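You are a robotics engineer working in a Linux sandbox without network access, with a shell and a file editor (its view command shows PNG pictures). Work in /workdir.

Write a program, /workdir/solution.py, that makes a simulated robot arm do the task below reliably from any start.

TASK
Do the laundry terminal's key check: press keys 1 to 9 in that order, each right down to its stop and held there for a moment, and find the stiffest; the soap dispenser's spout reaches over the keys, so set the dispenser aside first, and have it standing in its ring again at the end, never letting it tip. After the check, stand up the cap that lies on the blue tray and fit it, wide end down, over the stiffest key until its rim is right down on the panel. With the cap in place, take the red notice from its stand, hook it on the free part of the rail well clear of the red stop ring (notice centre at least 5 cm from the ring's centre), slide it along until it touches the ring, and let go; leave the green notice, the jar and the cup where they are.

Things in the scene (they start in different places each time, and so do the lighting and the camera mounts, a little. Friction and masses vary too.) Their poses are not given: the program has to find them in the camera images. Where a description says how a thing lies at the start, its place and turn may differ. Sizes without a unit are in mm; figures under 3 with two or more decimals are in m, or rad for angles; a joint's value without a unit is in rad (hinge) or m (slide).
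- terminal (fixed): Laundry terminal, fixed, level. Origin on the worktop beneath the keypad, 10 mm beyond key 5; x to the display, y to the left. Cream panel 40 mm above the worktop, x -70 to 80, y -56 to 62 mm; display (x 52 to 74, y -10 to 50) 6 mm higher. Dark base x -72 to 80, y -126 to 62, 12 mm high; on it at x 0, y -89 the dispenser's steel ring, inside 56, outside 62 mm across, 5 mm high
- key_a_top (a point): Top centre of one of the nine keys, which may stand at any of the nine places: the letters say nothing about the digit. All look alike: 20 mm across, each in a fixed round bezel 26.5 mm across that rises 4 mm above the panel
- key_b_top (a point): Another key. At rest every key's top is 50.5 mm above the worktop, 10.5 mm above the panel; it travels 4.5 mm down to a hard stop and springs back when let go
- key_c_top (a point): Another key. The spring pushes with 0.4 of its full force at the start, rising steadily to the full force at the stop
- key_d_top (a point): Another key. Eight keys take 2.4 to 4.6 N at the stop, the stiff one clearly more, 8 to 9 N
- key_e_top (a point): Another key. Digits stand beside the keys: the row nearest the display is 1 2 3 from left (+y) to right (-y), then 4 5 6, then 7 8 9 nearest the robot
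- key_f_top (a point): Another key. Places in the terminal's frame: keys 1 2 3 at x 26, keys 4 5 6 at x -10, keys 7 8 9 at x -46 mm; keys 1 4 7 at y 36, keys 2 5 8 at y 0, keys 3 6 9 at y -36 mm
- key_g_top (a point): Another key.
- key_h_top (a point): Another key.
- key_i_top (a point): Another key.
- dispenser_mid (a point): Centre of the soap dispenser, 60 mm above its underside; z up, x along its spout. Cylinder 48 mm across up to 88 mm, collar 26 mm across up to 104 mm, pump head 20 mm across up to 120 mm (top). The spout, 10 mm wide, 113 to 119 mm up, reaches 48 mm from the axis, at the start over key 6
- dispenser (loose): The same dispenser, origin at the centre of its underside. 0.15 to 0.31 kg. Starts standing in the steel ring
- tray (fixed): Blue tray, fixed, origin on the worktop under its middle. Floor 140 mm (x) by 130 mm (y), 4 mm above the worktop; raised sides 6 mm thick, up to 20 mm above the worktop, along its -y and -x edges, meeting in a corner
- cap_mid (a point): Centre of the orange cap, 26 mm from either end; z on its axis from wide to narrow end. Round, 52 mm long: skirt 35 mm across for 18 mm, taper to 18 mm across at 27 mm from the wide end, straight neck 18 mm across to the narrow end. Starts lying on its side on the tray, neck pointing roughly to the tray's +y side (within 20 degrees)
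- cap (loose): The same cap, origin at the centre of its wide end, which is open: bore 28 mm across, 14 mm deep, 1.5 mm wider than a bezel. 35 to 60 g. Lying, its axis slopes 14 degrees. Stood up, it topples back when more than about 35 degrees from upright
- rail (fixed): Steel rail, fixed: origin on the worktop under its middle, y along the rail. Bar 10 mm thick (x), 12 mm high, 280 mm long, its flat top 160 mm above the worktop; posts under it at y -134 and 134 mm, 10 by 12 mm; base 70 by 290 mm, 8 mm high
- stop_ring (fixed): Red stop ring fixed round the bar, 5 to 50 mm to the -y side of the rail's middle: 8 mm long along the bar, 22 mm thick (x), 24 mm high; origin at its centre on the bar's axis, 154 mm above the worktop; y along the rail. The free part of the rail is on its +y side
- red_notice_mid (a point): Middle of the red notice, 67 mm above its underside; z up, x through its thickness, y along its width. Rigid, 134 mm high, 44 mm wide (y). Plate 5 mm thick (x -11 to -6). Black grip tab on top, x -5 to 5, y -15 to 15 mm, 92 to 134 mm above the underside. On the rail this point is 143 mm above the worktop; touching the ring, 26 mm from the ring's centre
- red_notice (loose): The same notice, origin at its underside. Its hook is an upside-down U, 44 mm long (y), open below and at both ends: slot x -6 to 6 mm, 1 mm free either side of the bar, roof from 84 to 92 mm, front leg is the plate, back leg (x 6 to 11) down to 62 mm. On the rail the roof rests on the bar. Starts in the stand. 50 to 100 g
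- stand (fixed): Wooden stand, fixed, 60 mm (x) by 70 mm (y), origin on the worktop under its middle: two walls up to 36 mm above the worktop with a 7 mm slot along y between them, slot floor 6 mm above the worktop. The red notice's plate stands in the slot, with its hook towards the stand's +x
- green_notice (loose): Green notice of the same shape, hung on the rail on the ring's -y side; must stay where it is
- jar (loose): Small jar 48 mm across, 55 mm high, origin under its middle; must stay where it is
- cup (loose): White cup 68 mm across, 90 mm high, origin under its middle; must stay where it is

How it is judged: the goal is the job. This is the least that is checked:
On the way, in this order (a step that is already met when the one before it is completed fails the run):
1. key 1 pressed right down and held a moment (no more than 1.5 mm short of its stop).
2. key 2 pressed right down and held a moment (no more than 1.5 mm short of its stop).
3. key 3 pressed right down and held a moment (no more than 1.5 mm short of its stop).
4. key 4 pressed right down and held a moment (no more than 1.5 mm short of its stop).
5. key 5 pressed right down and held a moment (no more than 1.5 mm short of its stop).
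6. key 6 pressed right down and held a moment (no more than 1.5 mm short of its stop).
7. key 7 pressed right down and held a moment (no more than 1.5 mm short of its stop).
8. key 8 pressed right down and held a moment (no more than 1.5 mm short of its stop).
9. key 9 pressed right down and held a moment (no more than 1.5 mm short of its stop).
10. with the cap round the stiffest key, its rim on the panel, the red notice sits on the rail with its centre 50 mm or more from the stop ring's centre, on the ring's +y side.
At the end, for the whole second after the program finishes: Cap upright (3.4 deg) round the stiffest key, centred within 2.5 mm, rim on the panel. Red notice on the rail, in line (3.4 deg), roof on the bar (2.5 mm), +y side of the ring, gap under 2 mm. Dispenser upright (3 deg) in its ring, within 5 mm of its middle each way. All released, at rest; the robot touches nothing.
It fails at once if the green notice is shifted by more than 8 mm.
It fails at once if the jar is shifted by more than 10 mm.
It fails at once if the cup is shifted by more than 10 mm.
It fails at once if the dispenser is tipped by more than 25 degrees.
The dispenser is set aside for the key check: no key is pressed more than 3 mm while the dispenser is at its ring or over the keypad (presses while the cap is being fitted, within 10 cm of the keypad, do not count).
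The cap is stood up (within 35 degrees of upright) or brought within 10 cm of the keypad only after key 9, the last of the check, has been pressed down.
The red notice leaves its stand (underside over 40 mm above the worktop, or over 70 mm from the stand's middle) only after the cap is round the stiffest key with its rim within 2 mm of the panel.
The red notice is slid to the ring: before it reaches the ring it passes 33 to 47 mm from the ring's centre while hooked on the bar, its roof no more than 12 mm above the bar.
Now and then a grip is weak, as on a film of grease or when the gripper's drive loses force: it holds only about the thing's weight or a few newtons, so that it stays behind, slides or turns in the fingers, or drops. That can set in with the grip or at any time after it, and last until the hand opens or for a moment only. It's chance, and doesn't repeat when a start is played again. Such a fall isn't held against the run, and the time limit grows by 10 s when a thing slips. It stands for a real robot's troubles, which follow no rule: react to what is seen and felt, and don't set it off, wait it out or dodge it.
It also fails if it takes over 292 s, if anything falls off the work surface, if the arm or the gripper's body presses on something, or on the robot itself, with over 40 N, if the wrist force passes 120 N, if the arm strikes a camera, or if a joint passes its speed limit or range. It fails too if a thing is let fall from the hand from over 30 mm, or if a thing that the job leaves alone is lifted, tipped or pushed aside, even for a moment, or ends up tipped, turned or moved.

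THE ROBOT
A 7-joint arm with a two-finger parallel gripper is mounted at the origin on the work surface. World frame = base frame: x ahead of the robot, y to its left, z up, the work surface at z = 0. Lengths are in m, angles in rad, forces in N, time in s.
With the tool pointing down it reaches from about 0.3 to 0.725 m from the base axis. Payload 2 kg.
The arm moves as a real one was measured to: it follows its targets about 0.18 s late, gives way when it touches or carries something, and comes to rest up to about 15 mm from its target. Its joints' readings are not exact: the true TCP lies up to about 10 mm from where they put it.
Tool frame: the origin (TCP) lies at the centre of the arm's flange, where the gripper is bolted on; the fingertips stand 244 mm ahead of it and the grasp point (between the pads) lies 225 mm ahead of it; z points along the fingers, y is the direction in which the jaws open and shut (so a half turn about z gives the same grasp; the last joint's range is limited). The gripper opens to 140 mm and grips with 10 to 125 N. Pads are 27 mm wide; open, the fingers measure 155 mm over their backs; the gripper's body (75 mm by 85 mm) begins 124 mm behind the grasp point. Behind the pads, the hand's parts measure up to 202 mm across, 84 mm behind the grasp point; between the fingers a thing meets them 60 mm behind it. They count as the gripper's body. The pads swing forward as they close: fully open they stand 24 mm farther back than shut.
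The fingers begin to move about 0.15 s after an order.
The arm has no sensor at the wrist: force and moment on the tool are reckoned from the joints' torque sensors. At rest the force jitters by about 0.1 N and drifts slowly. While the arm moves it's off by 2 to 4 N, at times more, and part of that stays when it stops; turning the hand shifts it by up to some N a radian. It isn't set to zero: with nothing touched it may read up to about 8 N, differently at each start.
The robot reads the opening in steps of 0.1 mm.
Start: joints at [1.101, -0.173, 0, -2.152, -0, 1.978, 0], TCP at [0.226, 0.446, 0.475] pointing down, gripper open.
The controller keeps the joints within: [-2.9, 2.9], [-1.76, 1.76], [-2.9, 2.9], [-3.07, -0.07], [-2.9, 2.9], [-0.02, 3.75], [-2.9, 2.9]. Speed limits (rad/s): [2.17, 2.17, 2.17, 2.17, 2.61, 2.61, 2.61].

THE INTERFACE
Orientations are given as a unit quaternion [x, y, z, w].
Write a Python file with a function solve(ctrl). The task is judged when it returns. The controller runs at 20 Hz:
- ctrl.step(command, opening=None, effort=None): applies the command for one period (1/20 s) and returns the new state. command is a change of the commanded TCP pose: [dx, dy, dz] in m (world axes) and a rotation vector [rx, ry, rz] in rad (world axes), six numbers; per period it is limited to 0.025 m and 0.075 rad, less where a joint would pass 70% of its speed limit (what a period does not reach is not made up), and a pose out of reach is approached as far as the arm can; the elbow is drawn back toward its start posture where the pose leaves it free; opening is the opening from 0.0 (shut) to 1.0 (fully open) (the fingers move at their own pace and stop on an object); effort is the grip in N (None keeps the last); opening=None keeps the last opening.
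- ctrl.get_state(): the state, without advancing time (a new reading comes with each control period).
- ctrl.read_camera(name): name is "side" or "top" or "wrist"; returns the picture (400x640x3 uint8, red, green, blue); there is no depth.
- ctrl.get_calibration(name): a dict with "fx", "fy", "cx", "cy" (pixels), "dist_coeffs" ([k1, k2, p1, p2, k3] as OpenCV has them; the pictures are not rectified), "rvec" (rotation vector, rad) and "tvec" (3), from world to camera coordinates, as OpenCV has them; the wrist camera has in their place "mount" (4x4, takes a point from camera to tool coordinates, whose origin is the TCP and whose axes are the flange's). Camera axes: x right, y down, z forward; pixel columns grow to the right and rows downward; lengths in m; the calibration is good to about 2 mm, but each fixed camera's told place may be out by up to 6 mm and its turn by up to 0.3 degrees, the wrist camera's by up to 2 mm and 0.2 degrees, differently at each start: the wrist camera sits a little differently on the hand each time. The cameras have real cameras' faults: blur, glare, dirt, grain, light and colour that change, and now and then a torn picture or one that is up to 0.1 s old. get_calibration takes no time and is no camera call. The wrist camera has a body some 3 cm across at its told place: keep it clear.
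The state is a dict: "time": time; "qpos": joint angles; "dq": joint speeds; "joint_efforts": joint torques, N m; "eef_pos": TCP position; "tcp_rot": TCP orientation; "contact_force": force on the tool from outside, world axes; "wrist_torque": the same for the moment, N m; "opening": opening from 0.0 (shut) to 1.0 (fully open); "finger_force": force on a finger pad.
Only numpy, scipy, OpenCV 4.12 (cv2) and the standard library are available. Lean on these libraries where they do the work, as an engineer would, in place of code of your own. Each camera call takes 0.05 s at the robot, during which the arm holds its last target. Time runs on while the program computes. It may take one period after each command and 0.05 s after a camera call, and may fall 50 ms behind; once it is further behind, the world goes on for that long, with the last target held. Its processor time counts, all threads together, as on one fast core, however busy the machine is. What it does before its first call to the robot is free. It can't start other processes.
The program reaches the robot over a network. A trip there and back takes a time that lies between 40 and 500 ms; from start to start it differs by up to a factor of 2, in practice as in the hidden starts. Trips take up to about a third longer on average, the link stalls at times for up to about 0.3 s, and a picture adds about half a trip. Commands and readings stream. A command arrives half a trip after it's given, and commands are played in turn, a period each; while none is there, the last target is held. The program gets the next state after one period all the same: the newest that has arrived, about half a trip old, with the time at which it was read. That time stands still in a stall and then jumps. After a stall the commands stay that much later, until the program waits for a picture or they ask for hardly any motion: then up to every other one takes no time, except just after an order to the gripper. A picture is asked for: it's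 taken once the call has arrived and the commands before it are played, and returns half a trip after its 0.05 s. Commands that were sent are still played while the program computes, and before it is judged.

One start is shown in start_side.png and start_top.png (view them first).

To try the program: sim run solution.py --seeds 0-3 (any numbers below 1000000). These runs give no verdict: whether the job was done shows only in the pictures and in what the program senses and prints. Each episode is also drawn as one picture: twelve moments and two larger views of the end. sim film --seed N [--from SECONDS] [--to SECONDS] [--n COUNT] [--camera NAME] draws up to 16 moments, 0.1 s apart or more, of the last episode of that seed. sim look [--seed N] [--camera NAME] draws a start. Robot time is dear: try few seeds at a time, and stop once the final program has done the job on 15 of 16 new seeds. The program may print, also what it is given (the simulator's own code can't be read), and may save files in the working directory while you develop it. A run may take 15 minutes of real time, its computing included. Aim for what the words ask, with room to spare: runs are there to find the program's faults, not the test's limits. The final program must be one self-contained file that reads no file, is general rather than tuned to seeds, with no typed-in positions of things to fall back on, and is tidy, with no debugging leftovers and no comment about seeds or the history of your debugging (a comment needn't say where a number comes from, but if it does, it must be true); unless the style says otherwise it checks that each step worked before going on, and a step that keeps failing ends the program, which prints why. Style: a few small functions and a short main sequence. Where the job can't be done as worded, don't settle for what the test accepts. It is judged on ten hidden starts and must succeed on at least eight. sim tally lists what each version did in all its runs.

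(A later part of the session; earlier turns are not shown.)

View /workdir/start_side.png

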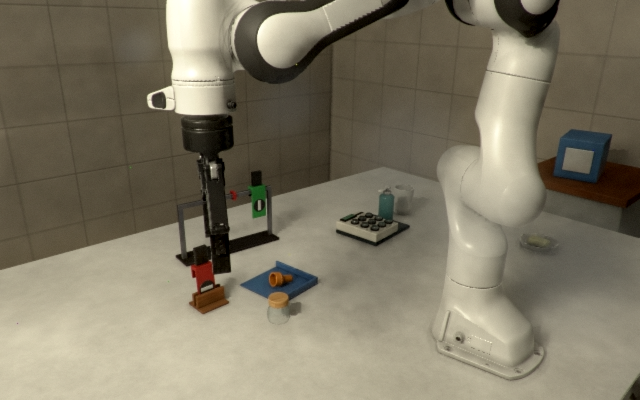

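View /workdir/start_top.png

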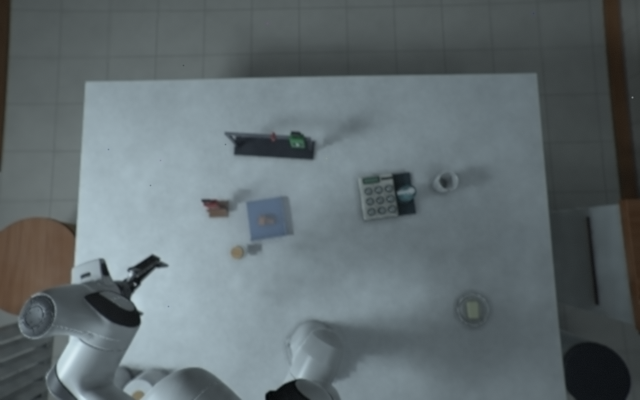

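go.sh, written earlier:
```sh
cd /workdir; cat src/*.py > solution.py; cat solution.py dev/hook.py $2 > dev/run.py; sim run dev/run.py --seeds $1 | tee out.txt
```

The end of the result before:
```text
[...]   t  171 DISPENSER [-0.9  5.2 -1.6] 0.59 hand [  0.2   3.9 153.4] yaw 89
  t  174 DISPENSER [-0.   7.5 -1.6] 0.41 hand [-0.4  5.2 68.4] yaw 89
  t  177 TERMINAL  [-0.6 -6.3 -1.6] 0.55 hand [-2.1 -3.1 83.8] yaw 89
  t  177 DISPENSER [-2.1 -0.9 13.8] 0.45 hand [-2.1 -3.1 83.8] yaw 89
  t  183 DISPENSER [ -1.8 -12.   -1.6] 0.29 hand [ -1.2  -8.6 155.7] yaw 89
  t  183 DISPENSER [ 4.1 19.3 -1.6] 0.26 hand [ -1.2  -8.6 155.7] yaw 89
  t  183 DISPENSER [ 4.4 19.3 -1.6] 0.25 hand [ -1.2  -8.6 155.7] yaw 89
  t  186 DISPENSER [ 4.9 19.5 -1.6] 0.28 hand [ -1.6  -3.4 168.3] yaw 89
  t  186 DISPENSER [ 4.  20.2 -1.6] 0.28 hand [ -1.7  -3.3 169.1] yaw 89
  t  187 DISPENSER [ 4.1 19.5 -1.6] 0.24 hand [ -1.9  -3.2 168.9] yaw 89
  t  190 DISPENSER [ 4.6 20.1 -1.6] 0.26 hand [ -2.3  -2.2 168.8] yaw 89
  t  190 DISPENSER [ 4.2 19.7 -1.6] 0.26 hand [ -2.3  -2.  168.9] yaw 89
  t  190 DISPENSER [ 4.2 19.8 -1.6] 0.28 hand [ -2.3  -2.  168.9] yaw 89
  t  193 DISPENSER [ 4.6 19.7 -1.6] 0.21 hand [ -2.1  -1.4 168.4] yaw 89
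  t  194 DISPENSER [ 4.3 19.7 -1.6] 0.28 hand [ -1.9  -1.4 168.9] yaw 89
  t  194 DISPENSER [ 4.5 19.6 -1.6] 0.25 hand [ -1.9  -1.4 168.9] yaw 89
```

```bash
cd /workdir && cat > dev/r2.py <<'E'
from lib import *
import os
for f in sorted(glob.glob('data/????.pkl'),key=os.path.getmtime):
    L=pickle.load(open(f,'rb'))
    if not isinstance(L,dict) or 'fits' not in L: continue
    K=L['ticks'];on=np.array([k[0]['finger_force']>25 and 40<k[0]['opening']*140<50 for k in K]+[False]).astype(int);d=np.diff(on)
    print(f,[(round(K[a+2][0]['time']),round(1e3*(K[b][2][2,3]-K[a+3][2][2,3]),1).item()) for a,b in zip(np.where(d>0)[0],np.where(d<0)[0]) if b-a>10])
E
python3 dev/r2.py; grep -n "sight_terminal\|SOAP_RING" src/*.py
```

```text
data/8fc6.pkl [(15, -13.9)]
data/old3.pkl []
data/6cc3.pkl [(14, -12.8)]
data/0238.pkl [(15, -12.6), (150, 12.5)]
data/8863.pkl []
data/01d3.pkl [(15, -12.7), (149, 12.7)]
data/ad3d.pkl [(14, -12.8), (152, 12.7)]
data/c88f.pkl [(15, -12.9), (163, 12.6)]
data/3a44.pkl [(16, -13.0), (172, 13.0)]
data/e4dd.pkl [(14, 13.7), (19, -0.8), (94, 12.2)]
data/915b.pkl [(17, 13.1), (22, -5.3), (154, 13.0)]
data/764f.pkl [(16, -12.7), (181, 26.4), (185, -0.6), (186, -0.1), (195, 12.5)]
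data/0bcd.pkl []
data/290b.pkl []
data/c86e.pkl [(15, -12.9), (156, 17.4), (174, 2.3)]
src/c_models.py:57:SOAP_RING = np.array([0, -89])
src/c_models.py:58:DISPENSER_IN_RING = level(np.r_[SOAP_RING, 12] * MM, np.pi / 2)
src/g_disp.py:15:def sight_terminal(arm, site, in_front, free=FLAT):
src/g_disp.py:37:    return max((SOAP_RING + 140 * turn(-angle * Z)[:2, 0] for angle in angles(0, 180, 15)), key=merit)
src/g_disp.py:66:    view = sight_terminal(arm, site, posed(DISPENSER, grip.pose))
src/g_disp.py:86:    sight_terminal(arm, site, posed(DISPENSER, site.dispenser))
src/i_cap.py:158:    view = sight_terminal(arm, site, posed(CAP, grip.pose), WITH_HEIGHT).covered_by([])
src/i_cap.py:221:    sight_terminal(arm, site, posed(CAP, grip.pose))
src/k_main.py:13:        attempt(move_dispenser, arm, site, SOAP_RING, 4.5 * MM)
```

```bash
cd /workdir && PYTHONPATH=dev python3 - <<'E'
from ed import sub
s=open('src/g_disp.py').read()
a=s.index('def sight_terminal');b=s.index('def parking_spot');s=s[:a]+s[b:]
a=s.index('def carry_dispenser')
s=s[:a]+'''def carry_dispenser(arm, site, grip, spot):
    """Carry it low and slowly, so that it stays upright even if it slips."""
    lifted = arm.goal
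    arm.settle(2 * MM)
    try:
        arm.move(shift((spot - place(lifted @ grip.in_hand)) * [1, 1, 0]) @ lifted, speed=.1, guard=7)
    except StepFailed:
        if arm.holding:     # it has slid down and caught on an edge, where it would topple if let go
            arm.move(lifted, speed=.1)
        raise
    finally:
        site.dispenser = arm.goal @ grip.in_hand


def lower_dispenser(arm, site, grip):
    """Set it down; if it lands on the ring's rim, feel round for the lowest place. Returns how high it rests."""
    above, floor = arm.goal, site.ground(place(grip.pose))[2]

    def land(offset):
        arm.move(at_height(arm.goal, above[2, 3]), above @ shift(offset), speed=.05)
        set_down(arm, (above @ grip.in_hand)[2, 3] - floor + 4 * MM)
        return grip.pose[2, 3] - floor

    offsets, heights = 4 * MM * np.array([0 * X, X, -X, Y, -Y]), []
    for offset in offsets:
        heights.append(land(offset))
        if heights[-1] < ON_RIM:
            return heights[-1]
    return land(offsets[np.argmax(np.array(heights) < min(heights) + 1 * MM)])


def move_dispenser(arm, site, spot, tolerance):
    yaw, grip_height, view_height = yaw_of(site.terminal) + np.pi / 2, 70 * MM, 155 * MM
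    arm.tick(opening=80 * MM / FULL_OPENING)
    travel(arm, site, pointing_down(place(site.dispenser) + view_height * Z, yaw))
    descend_to(arm, pointing_down(find_dispenser(arm, site) + grip_height * Z, yaw))
    grip = Grip(arm, "dispenser", DISPENSER, site.dispenser, tealness, 48 * MM, effort=60)
    # Seen from close by, things lie a little elsewhere than from on high, where the spot was measured.
    across_jaws = arm.pose[:3, 0]
    parallax = across_jaws * (across_jaws @ (place(grip.pose) - place(site.dispenser)))
    grip.lift(site.terminal[2, 3] + 27 * MM - site.dispenser[2, 3])
    carry_dispenser(arm, site, grip, spot + parallax)
    height = lower_dispenser(arm, site, grip)
    arm.fingers(80 * MM)
    rise(arm, view_height - grip_height, .15)
    miss = np.linalg.norm((find_dispenser(arm, site) - spot)[:2])
    if miss > tolerance or height > ON_RIM:
        raise StepFailed(f"the dispenser was put {miss / MM:.0f} mm off and {height / MM:.0f} mm high")


'''
open('src/g_disp.py','w').write(s)
sub('src/g_disp.py','''dispenser

def on_terminal''','''dispenser

ON_RIM = 3 * MM     # a dispenser that lands higher than this is not inside its ring


def on_terminal''',
'''        end = on_terminal(site, spot, 0)
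        way = [pointing_down(ring + share * (end - ring) + .07 * Z, yaw + np.pi / 2) for share in (.4, .7, 1)]
        beyond_reach = max(0, abs(np.linalg.norm(end[:2]) - .52) - .15)
        along_jaws = abs(spot[0]) * MM
''','''        way = [pointing_down(ring + share * (spot - ring) + .07 * Z, yaw + np.pi / 2) for share in (.4, .7, 1)]
        beyond_reach = max(0, abs(np.linalg.norm(spot[:2]) - .52) - .15)
        along_jaws = abs((spot - ring) @ site.terminal[:3, 0])
''',
'''max((SOAP_RING + 140 * turn(-angle * Z)[:2, 0] for angle in angles(0, 180, 15)), key=merit)''',
'''max((site.ground(apply(level(ring, yaw - angle), .14 * X)) for angle in angles(0, 180, 15)), key=merit)''')
sub('src/c_models.py','''SOAP_RING = np.array([0, -89])
DISPENSER_IN_RING = level(np.r_[SOAP_RING, 12] * MM, np.pi / 2)''','''DISPENSER_IN_RING = level(np.array([0, -89, 12]) * MM, np.pi / 2)''')
sub('src/k_main.py','''        attempt(move_dispenser, arm, site, parking''','''        soap_ring = place(site.terminal @ DISPENSER_IN_RING)
        attempt(move_dispenser, arm, site, parking''','SOAP_RING','soap_ring')
sub('src/i_cap.py','def gauge_cap(','''def sight_terminal(arm, site, grip, free):
    """Measure the terminal afresh, looking past the cap in the hand; returns the picture."""
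    for _ in range(3):
        view = look(arm)
        terminal, share = view.covered_by(view.cover + posed(CAP, grip.pose)).fit(TERMINAL, site.terminal, free)
        if share > .6:
            site.terminal = terminal
            break
    return view


def gauge_cap(''','sight_terminal(arm, site, posed(CAP, grip.pose), WITH_HEIGHT).covered_by([])','sight_terminal(arm, site, grip, WITH_HEIGHT)',
'sight_terminal(arm, site, posed(CAP, grip.pose))','sight_terminal(arm, site, grip, FLAT)')
E
cat > dev/rim.py <<'E'

# dispenser only: park, put back, then once more aimed 7 mm off so that it lands on the rim
def _solve(ctrl):
    cv2.setNumThreads(1)
    arm = Arm(ctrl)
    site = Site(look(arm, "top", shots=3), home=arm.pose)
    attempt(survey_terminal, arm, site)
    ring = place(site.terminal @ DISPENSER_IN_RING)
    attempt(move_dispenser, arm, site, parking_spot(site), 25 * MM)
    attempt(move_dispenser, arm, site, ring, 4.5 * MM)
    attempt(move_dispenser, arm, site, ring - .0065 * site.terminal[:3, 1], 9 * MM)
    attempt(survey_rail, arm, site)
    attempt(survey_stand, arm, site)
    attempt(hang_notice, arm, site)
E
PYTHONPATH=dev python3 - <<'E'
from ed import sub
sub('dev/hook.py',"_after('carry_dispenser',lambda r,arm,site,g,s:round(1e3*(g.pose[2,3]-site.ground(place(g.pose))[2]),1))","_after('lower_dispenser',lambda r,*a:round(1e3*float(r),1))",
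"apply(np.linalg.inv(site.terminal),place(site.dispenser))[:2]*1e3-t","(site.terminal[:3,:3].T@(place(site.dispenser)-t))[:2]*1e3")
E
bash dev/go.sh 106 dev/rim.py
```

```text
seed 106: ran (116.76 s, 4.72 s of it while the program computed)
  peaks (forces smoothed over 0.04 s; joint_speed as a share of its limit): {'wrist_N': 5.58, 'joint_speed': 0.38}
  printed:
    move_dispenser: the grip on the dispenser does not hold
      . lower_dispenser -0.9
      . move_dispenser [-0.87 -1.08]
    move_dispenser: the grip on the dispenser does not hold
      . lower_dispenser 0.8
      . move_dispenser [ 0.03 -0.17]
      . lower_dispenser 0.0
      . move_dispenser [-0.58  3.47]
      . hook_notice [-0.54 78.92  0.71]
      . slide_notice (True, array([ 0.09, 27.92,  1.05]))
      . gap_to_ring (-8.03, array([-0.05, 17.99, -0.  ]))
    LOG c86e survey_terminal 1-10 move_dispenser 10-18 move_dispenser 22-39 move_dispenser 39-46 move_dispenser 50-66 move_dispenser 66-83 survey_rail 83-89 hook_notice 100-107 slide_notice 107-112
seed 106 drawn, picture: /workdir/pics/film_32_106.png
1 run
```

```bash
cd /workdir && python3 dev/show.py c86e 10 120; python3 dev/g1.py c86e; cat dev/g1.py
```

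View /workdir/m.png

View /workdir/m2.png

```text
1 t 10.1 ['TERMINAL'] [ 541.7 -267.7    6.3] yaw -1.3 0.87 | hand [ 546.9 -258.2  199.7] yaw 90.4 | rel [-10.4  -5.5 193.4]
2 t 13.4 ['DISPENSER'] [ 539.3 -357.2   18.4] yaw 88.7 0.80 | hand [ 540.4 -356.   174.3] yaw 89.0 | rel [ -1.9  -1.1 155.9]
3 t 16.8 ['DISPENSER'] [ 540.8 -355.3   18.4] yaw 88.7 0.66 | hand [ 540.1 -357.1   88.7] yaw 89.0 | rel [ 1.6  0.6 70.4]
6 t 24.5 ['DISPENSER'] [ 540.3 -357.8   18.4] yaw 88.7 0.76 | hand [ 539.6 -358.6  173. ] yaw 88.9 | rel [  0.3   0.8 154.6]
7 t 28.0 ['DISPENSER'] [ 541.3 -355.9   18.4] yaw 88.7 0.68 | hand [ 540.7 -358.    88.8] yaw 88.9 | rel [ 2.   0.6 70.5]
9 t 38.7 ['DISPENSER'] [ 398.7 -354.4    6.4] yaw 88.4 0.63 | hand [ 398.8 -353.5  160.9] yaw 88.8 | rel [ -1.   -0.  154.5]
10 t 40.4 ['DISPENSER'] [ 398.6 -354.4    6.4] yaw 88.4 0.65 | hand [ 398.6 -354.3  159.9] yaw 88.7 | rel [ -0.1   0.1 153.5]
11 t 44.1 ['DISPENSER'] [ 399.5 -352.     6.4] yaw 88.4 0.65 | hand [ 398.7 -354.9   75.7] yaw 88.7 | rel [ 3.   0.8 69.3]
14 t 51.6 ['DISPENSER'] [ 399.2 -355.2    6.4] yaw 88.4 0.70 | hand [ 398.4 -354.   160. ] yaw 88.7 | rel [ -1.2   1.  153.7]
15 t 55.1 ['DISPENSER'] [ 400.3 -352.7    6.4] yaw 88.4 0.67 | hand [ 399.3 -355.6   76.1] yaw 88.7 | rel [ 3.   1.  69.7]
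17 t 66.5 ['DISPENSER'] [ 539.6 -356.9   18.4] yaw 88.4 0.81 | hand [ 538.7 -357.4  172.9] yaw 88.8 | rel [  0.7   1.1 154.6]
18 t 68.5 ['DISPENSER'] [ 540.2 -356.6   18.4] yaw 88.4 0.78 | hand [ 540.3 -357.4  171.2] yaw 88.9 | rel [  1.2  -0.  152.8]
19 t 72.0 ['DISPENSER'] [ 541.2 -354.9   18.4] yaw 88.4 0.66 | hand [ 540.6 -356.6   88. ] yaw 88.9 | rel [ 1.7  0.6 69.6]
21 t 82.6 ['DISPENSER'] [ 539.  -359.7   18.4] yaw 88.1 0.81 | hand [ 538.7 -358.8  172.8] yaw 88.8 | rel [ -0.4   0.7 154.4]
22 t 87.5 ['RAIL_BASE'] [696.4 206.6   6.4] yaw -5.7 0.92 | hand [691.  261.9 266.4] yaw 83.9 | rel [-54.5  10.6 260. ]
23 t 88.7 ['STOP_RING'] [689.2 182.7   6.4] yaw -5.7 0.96 | hand [689.9 265.5 266.5] yaw 83.8 | rel [-81.9   7.4 260.3]
24 t 91.5 ['STAND_WITH_NOTICE'] [583.1 338.7   6.4] yaw 25.6 0.49 | hand [559.5 354.9 199.4] yaw 126.6 | rel [-26.5   9.5 193.1]
25 t 93.5 ['NOTICE'] [586.6 349.8  12.4] yaw 22.5 0.60 | hand [590.7 342.3 190.9] yaw 115.8 | rel [  9.1  -1.1 178.5]
26 t 97.1 ['NOTICE'] [585.3 352.   12.4] yaw 22.5 0.67 | hand [585.6 349.3 131.2] yaw 112.6 | rel [  3.1   0.7 118.8]
28 t 115.0 ['NOTICE'] [691.7 208.6  82.4] yaw -5.7 0.84 | hand [708.8 255.8 256.2] yaw 84.3 | rel [-49.2 -13.  173.6]
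29 t 115.3 ['STOP_RING'] [688.8 182.7   6.4] yaw -5.7 1.00 | hand [708.8 255.8 256.2] yaw 84.3 | rel [-75.5 -13.7 249.5]
[-0.7134 -0.0197 -0.3235 -2.2645 -0.0999  1.5465 -2.2755] [ 0.517   0.782   0.2158 -0.7731  0.0713  2.4154 -1.0649]
c86e 4 DISPENSER ncc 0.92 [ 3 -9] fit 4.0 sh 0.56 dw -0.2
c86e 5 DISPENSER ncc 0.92 [ 3 -9] fit 4.0 sh 0.53 dw -0.2
c86e 8 DISPENSER ncc 0.98 [0 0] fit 0.2 sh 0.66 dw 0.0
c86e 12 DISPENSER ncc 0.84 [  5 -12] fit 6.6 sh 0.31 dw -0.3
c86e 13 DISPENSER ncc 0.84 [  5 -12] fit 6.5 sh 0.37 dw -0.3
c86e 16 DISPENSER ncc 0.99 [0 0] fit 0.2 sh 0.68 dw 0.0
c86e 20 DISPENSER ncc 0.98 [0 0] fit 0.2 sh 0.64 dw 0.0
c86e 27 NOTICE    ncc 0.98 [0 0] fit 0.5 sh 0.69 dw 0.0
from lib import *
for f in sys.argv[1:]:
    L=pickle.load(open('data/%s.pkl'%f,'rb'));V=L['views'];used={x[0] for x in L['fits']};out=[]
    for x in L['fits']:
        n=x[0]
        if n+1>=len(V) or n+1 in used or V[n+1][2] is None or sum(y[0]==n for y in L['fits'])>1: continue
        tint=globals()[x[6]];v=View(*V[n]);p=x[5][0];ih=np.linalg.inv(V[n][2])@p;a,b,w,h=cv2.boundingRect(v.part_map(posed(x[3],p))%255);pa=np.s_[b-16:b+h+16,a-16:a+w+16];m=n+1
        while m<len(V) and m not in used and V[m][2] is not None:
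            u=View(*V[m]);_,best,_,at=cv2.minMaxLoc(cv2.matchTemplate(tint(u.picture[pa]),tint(v.picture[pa])[12:-12,12:-12],5));q,sh=u.fit(x[3],V[m][2]@ih,FLAT,tint)
            print(f,m,x[2][0][:9].ljust(9),'ncc %.2f'%best,np.subtract(at,12),'fit %.1f sh %.2f'%(1e3*np.linalg.norm(place(q)-place(V[m][2]@ih)),sh),'dw %.1f'%(1e3*(V[m][3]-V[n][3])));m+=1
```

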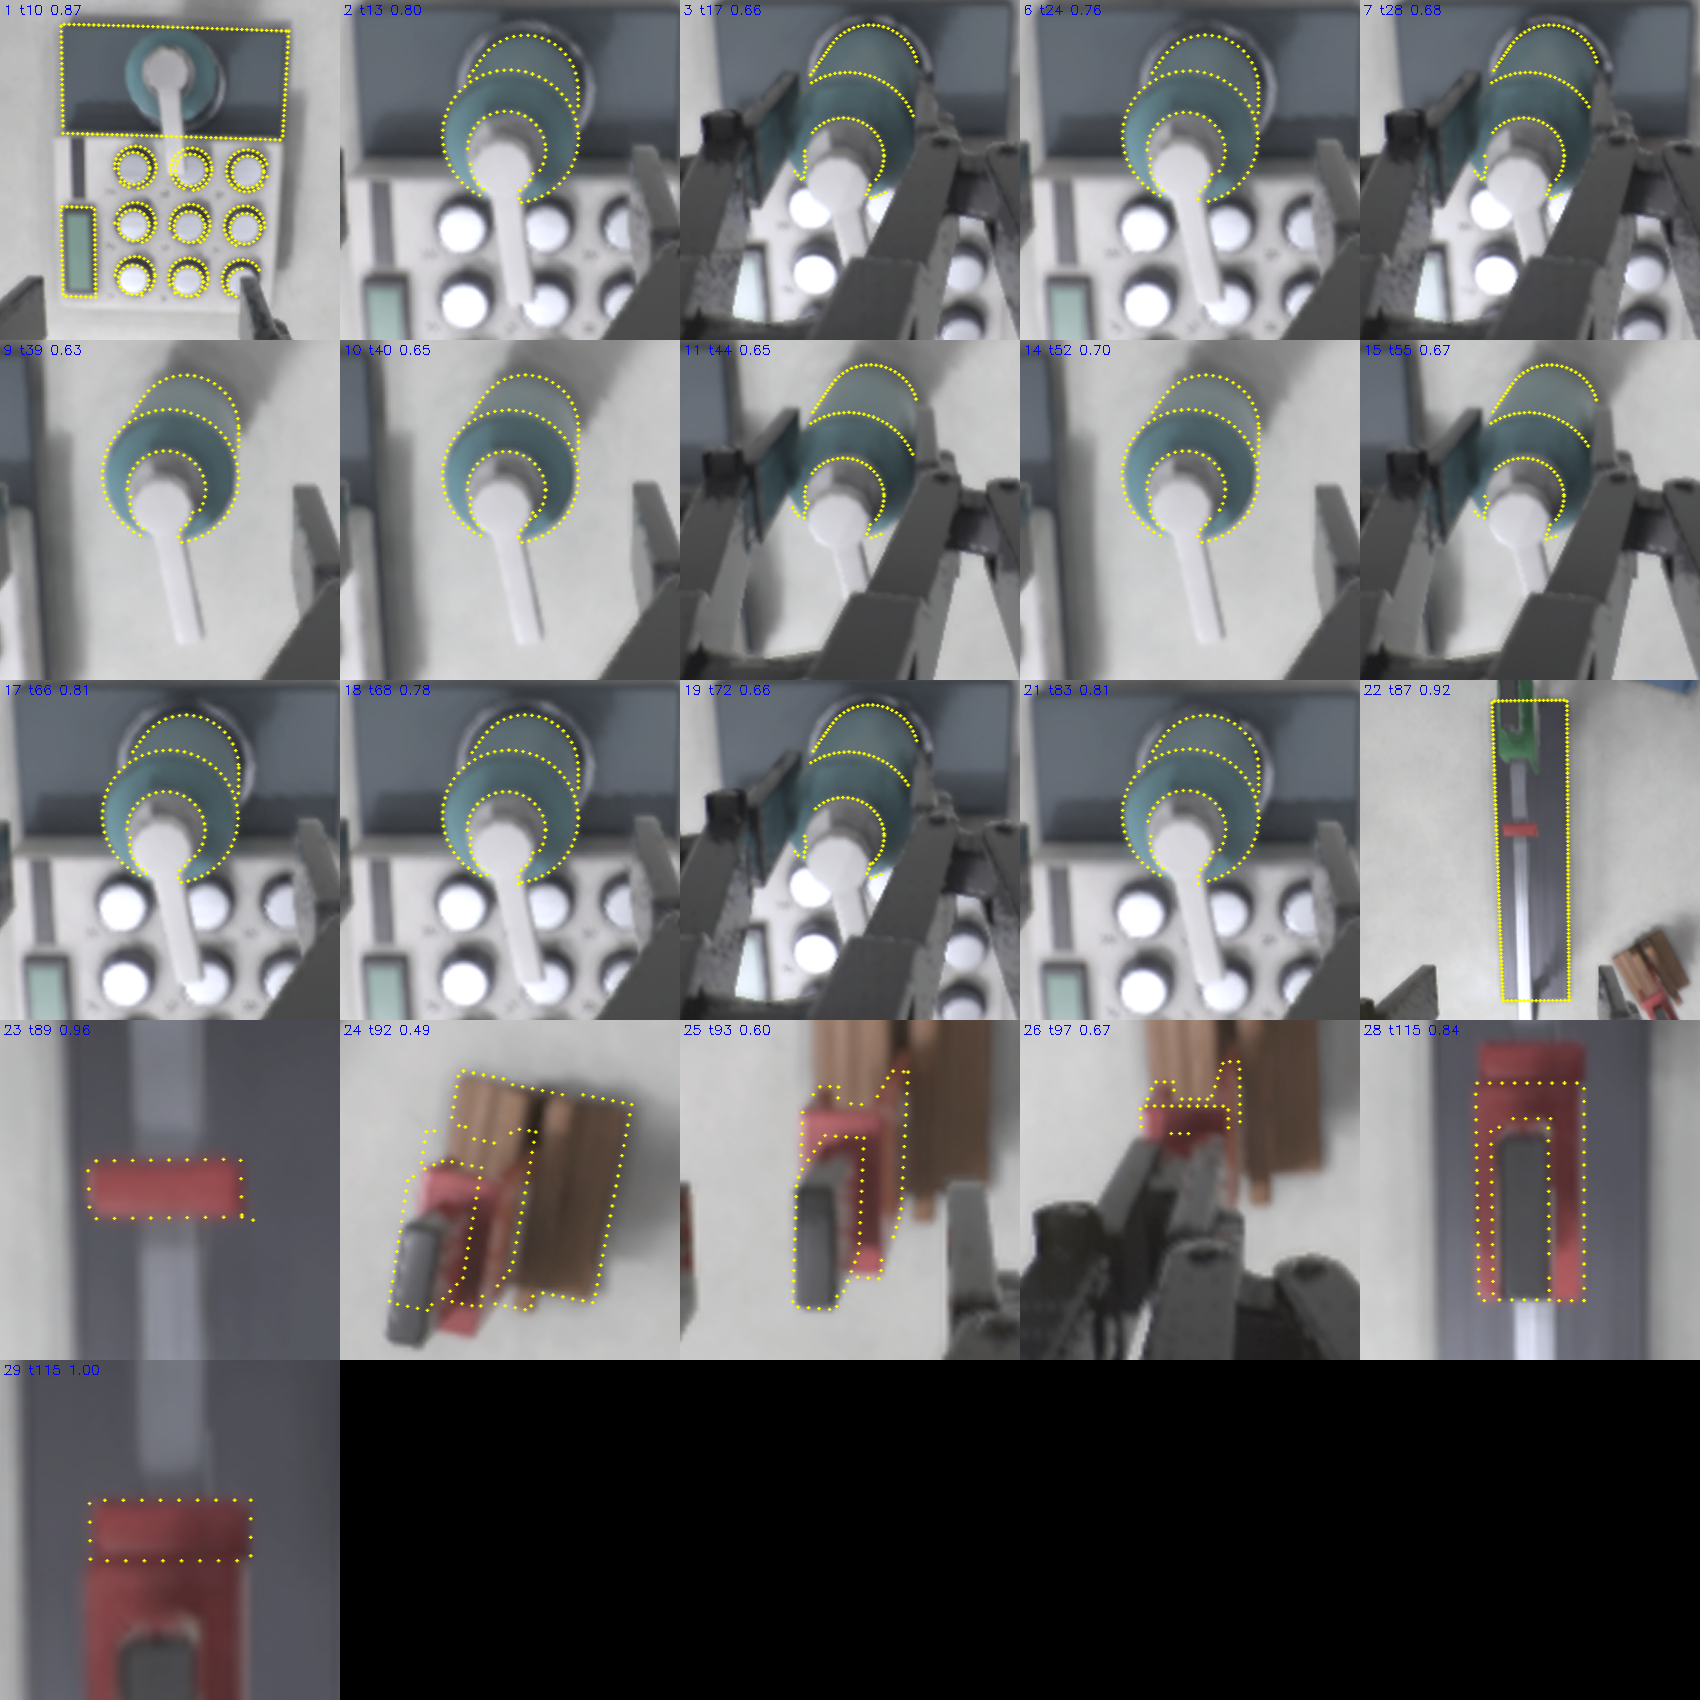

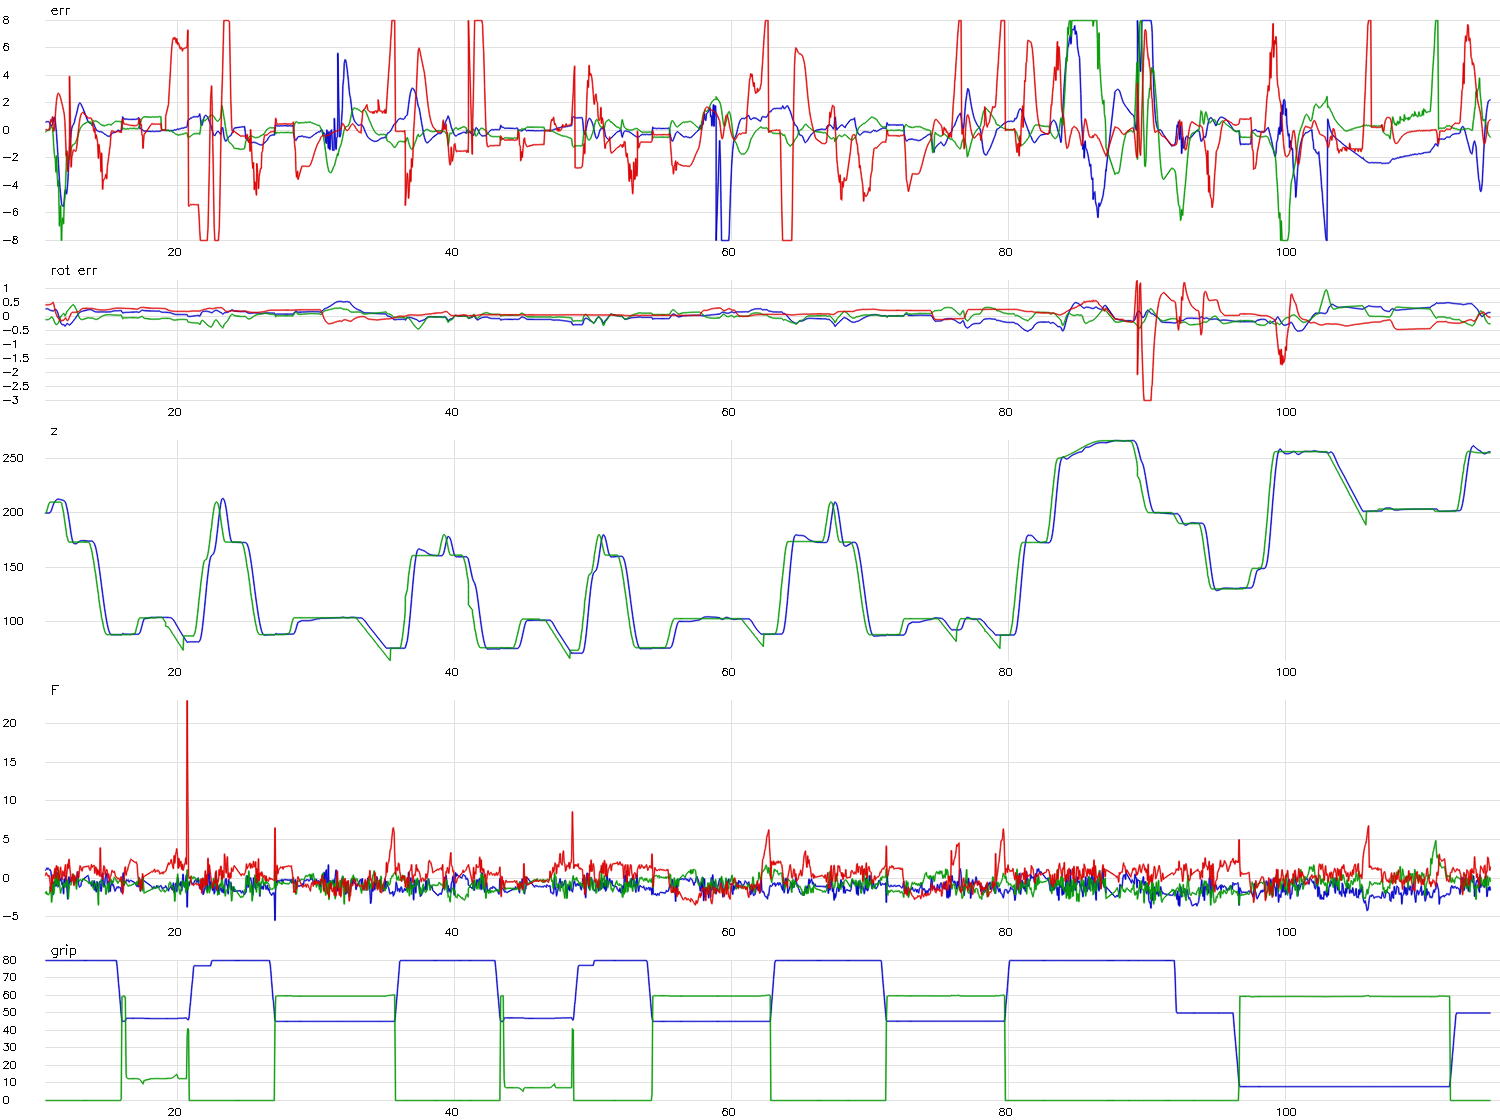

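```bash
cd /workdir && cat > dev/r3.py <<'E'
from lib import *
import os
for f in sorted(glob.glob('data/????.pkl'),key=os.path.getmtime):
    L=pickle.load(open(f,'rb'))
    if not isinstance(L,dict) or 'fits' not in L: continue
    R=[x for x in L['fits'] if x[2]==['STOP_RING']]
    if len({x[0] for x in R})<2: continue
    x=R[-1];ring=x[5][0];v=View(*L['views'][x[0]-1]);out=[]
    for g,reach in ((np.linspace(.026,.075,3),.015),(np.linspace(.026,.075,12),np.array([.015,.002]))):
        G=[x[4]@shift([0,d,.076]) for d in g];t=time.process_time()
        fits=[(l,*v.fit(NOTICE,s,FLAT)) for l,s in v.search(NOTICE,G,reach)[:3]+[(0,G[0])]];_,p,sh=max(fits,key=lambda f:f[0]+2*f[2])
        out.append('%5.1f sh %.2f t %.2f'%(1e3*place(np.linalg.inv(ring)@p)[1]-26,sh,time.process_time()-t))
    print(f,out)
E
python3 dev/r3.py
```

```text
data/01d3.pkl [' -0.1 sh 0.81 t 0.12', ' -0.1 sh 0.81 t 0.20']
data/ad3d.pkl [' -0.1 sh 0.94 t 0.11', ' -0.1 sh 0.94 t 0.21']
data/c88f.pkl ['  0.0 sh 0.95 t 0.11', '  0.0 sh 0.95 t 0.21']
data/3a44.pkl ['  0.5 sh 0.85 t 0.11', '  0.5 sh 0.85 t 0.21']
data/e4dd.pkl [' -0.4 sh 0.90 t 0.11', ' -0.4 sh 0.90 t 0.21']
data/915b.pkl [' -0.1 sh 0.85 t 0.12', ' -0.1 sh 0.85 t 0.21']
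data/764f.pkl ['  0.2 sh 0.83 t 0.11', '  0.2 sh 0.83 t 0.21']
data/0bcd.pkl ['  0.1 sh 0.87 t 0.11', '  0.1 sh 0.87 t 0.21']
data/290b.pkl [' -0.0 sh 0.83 t 0.11', ' -0.0 sh 0.83 t 0.21']
data/c86e.pkl [' -8.0 sh 0.70 t 0.11', '  0.0 sh 0.84 t 0.22']
```

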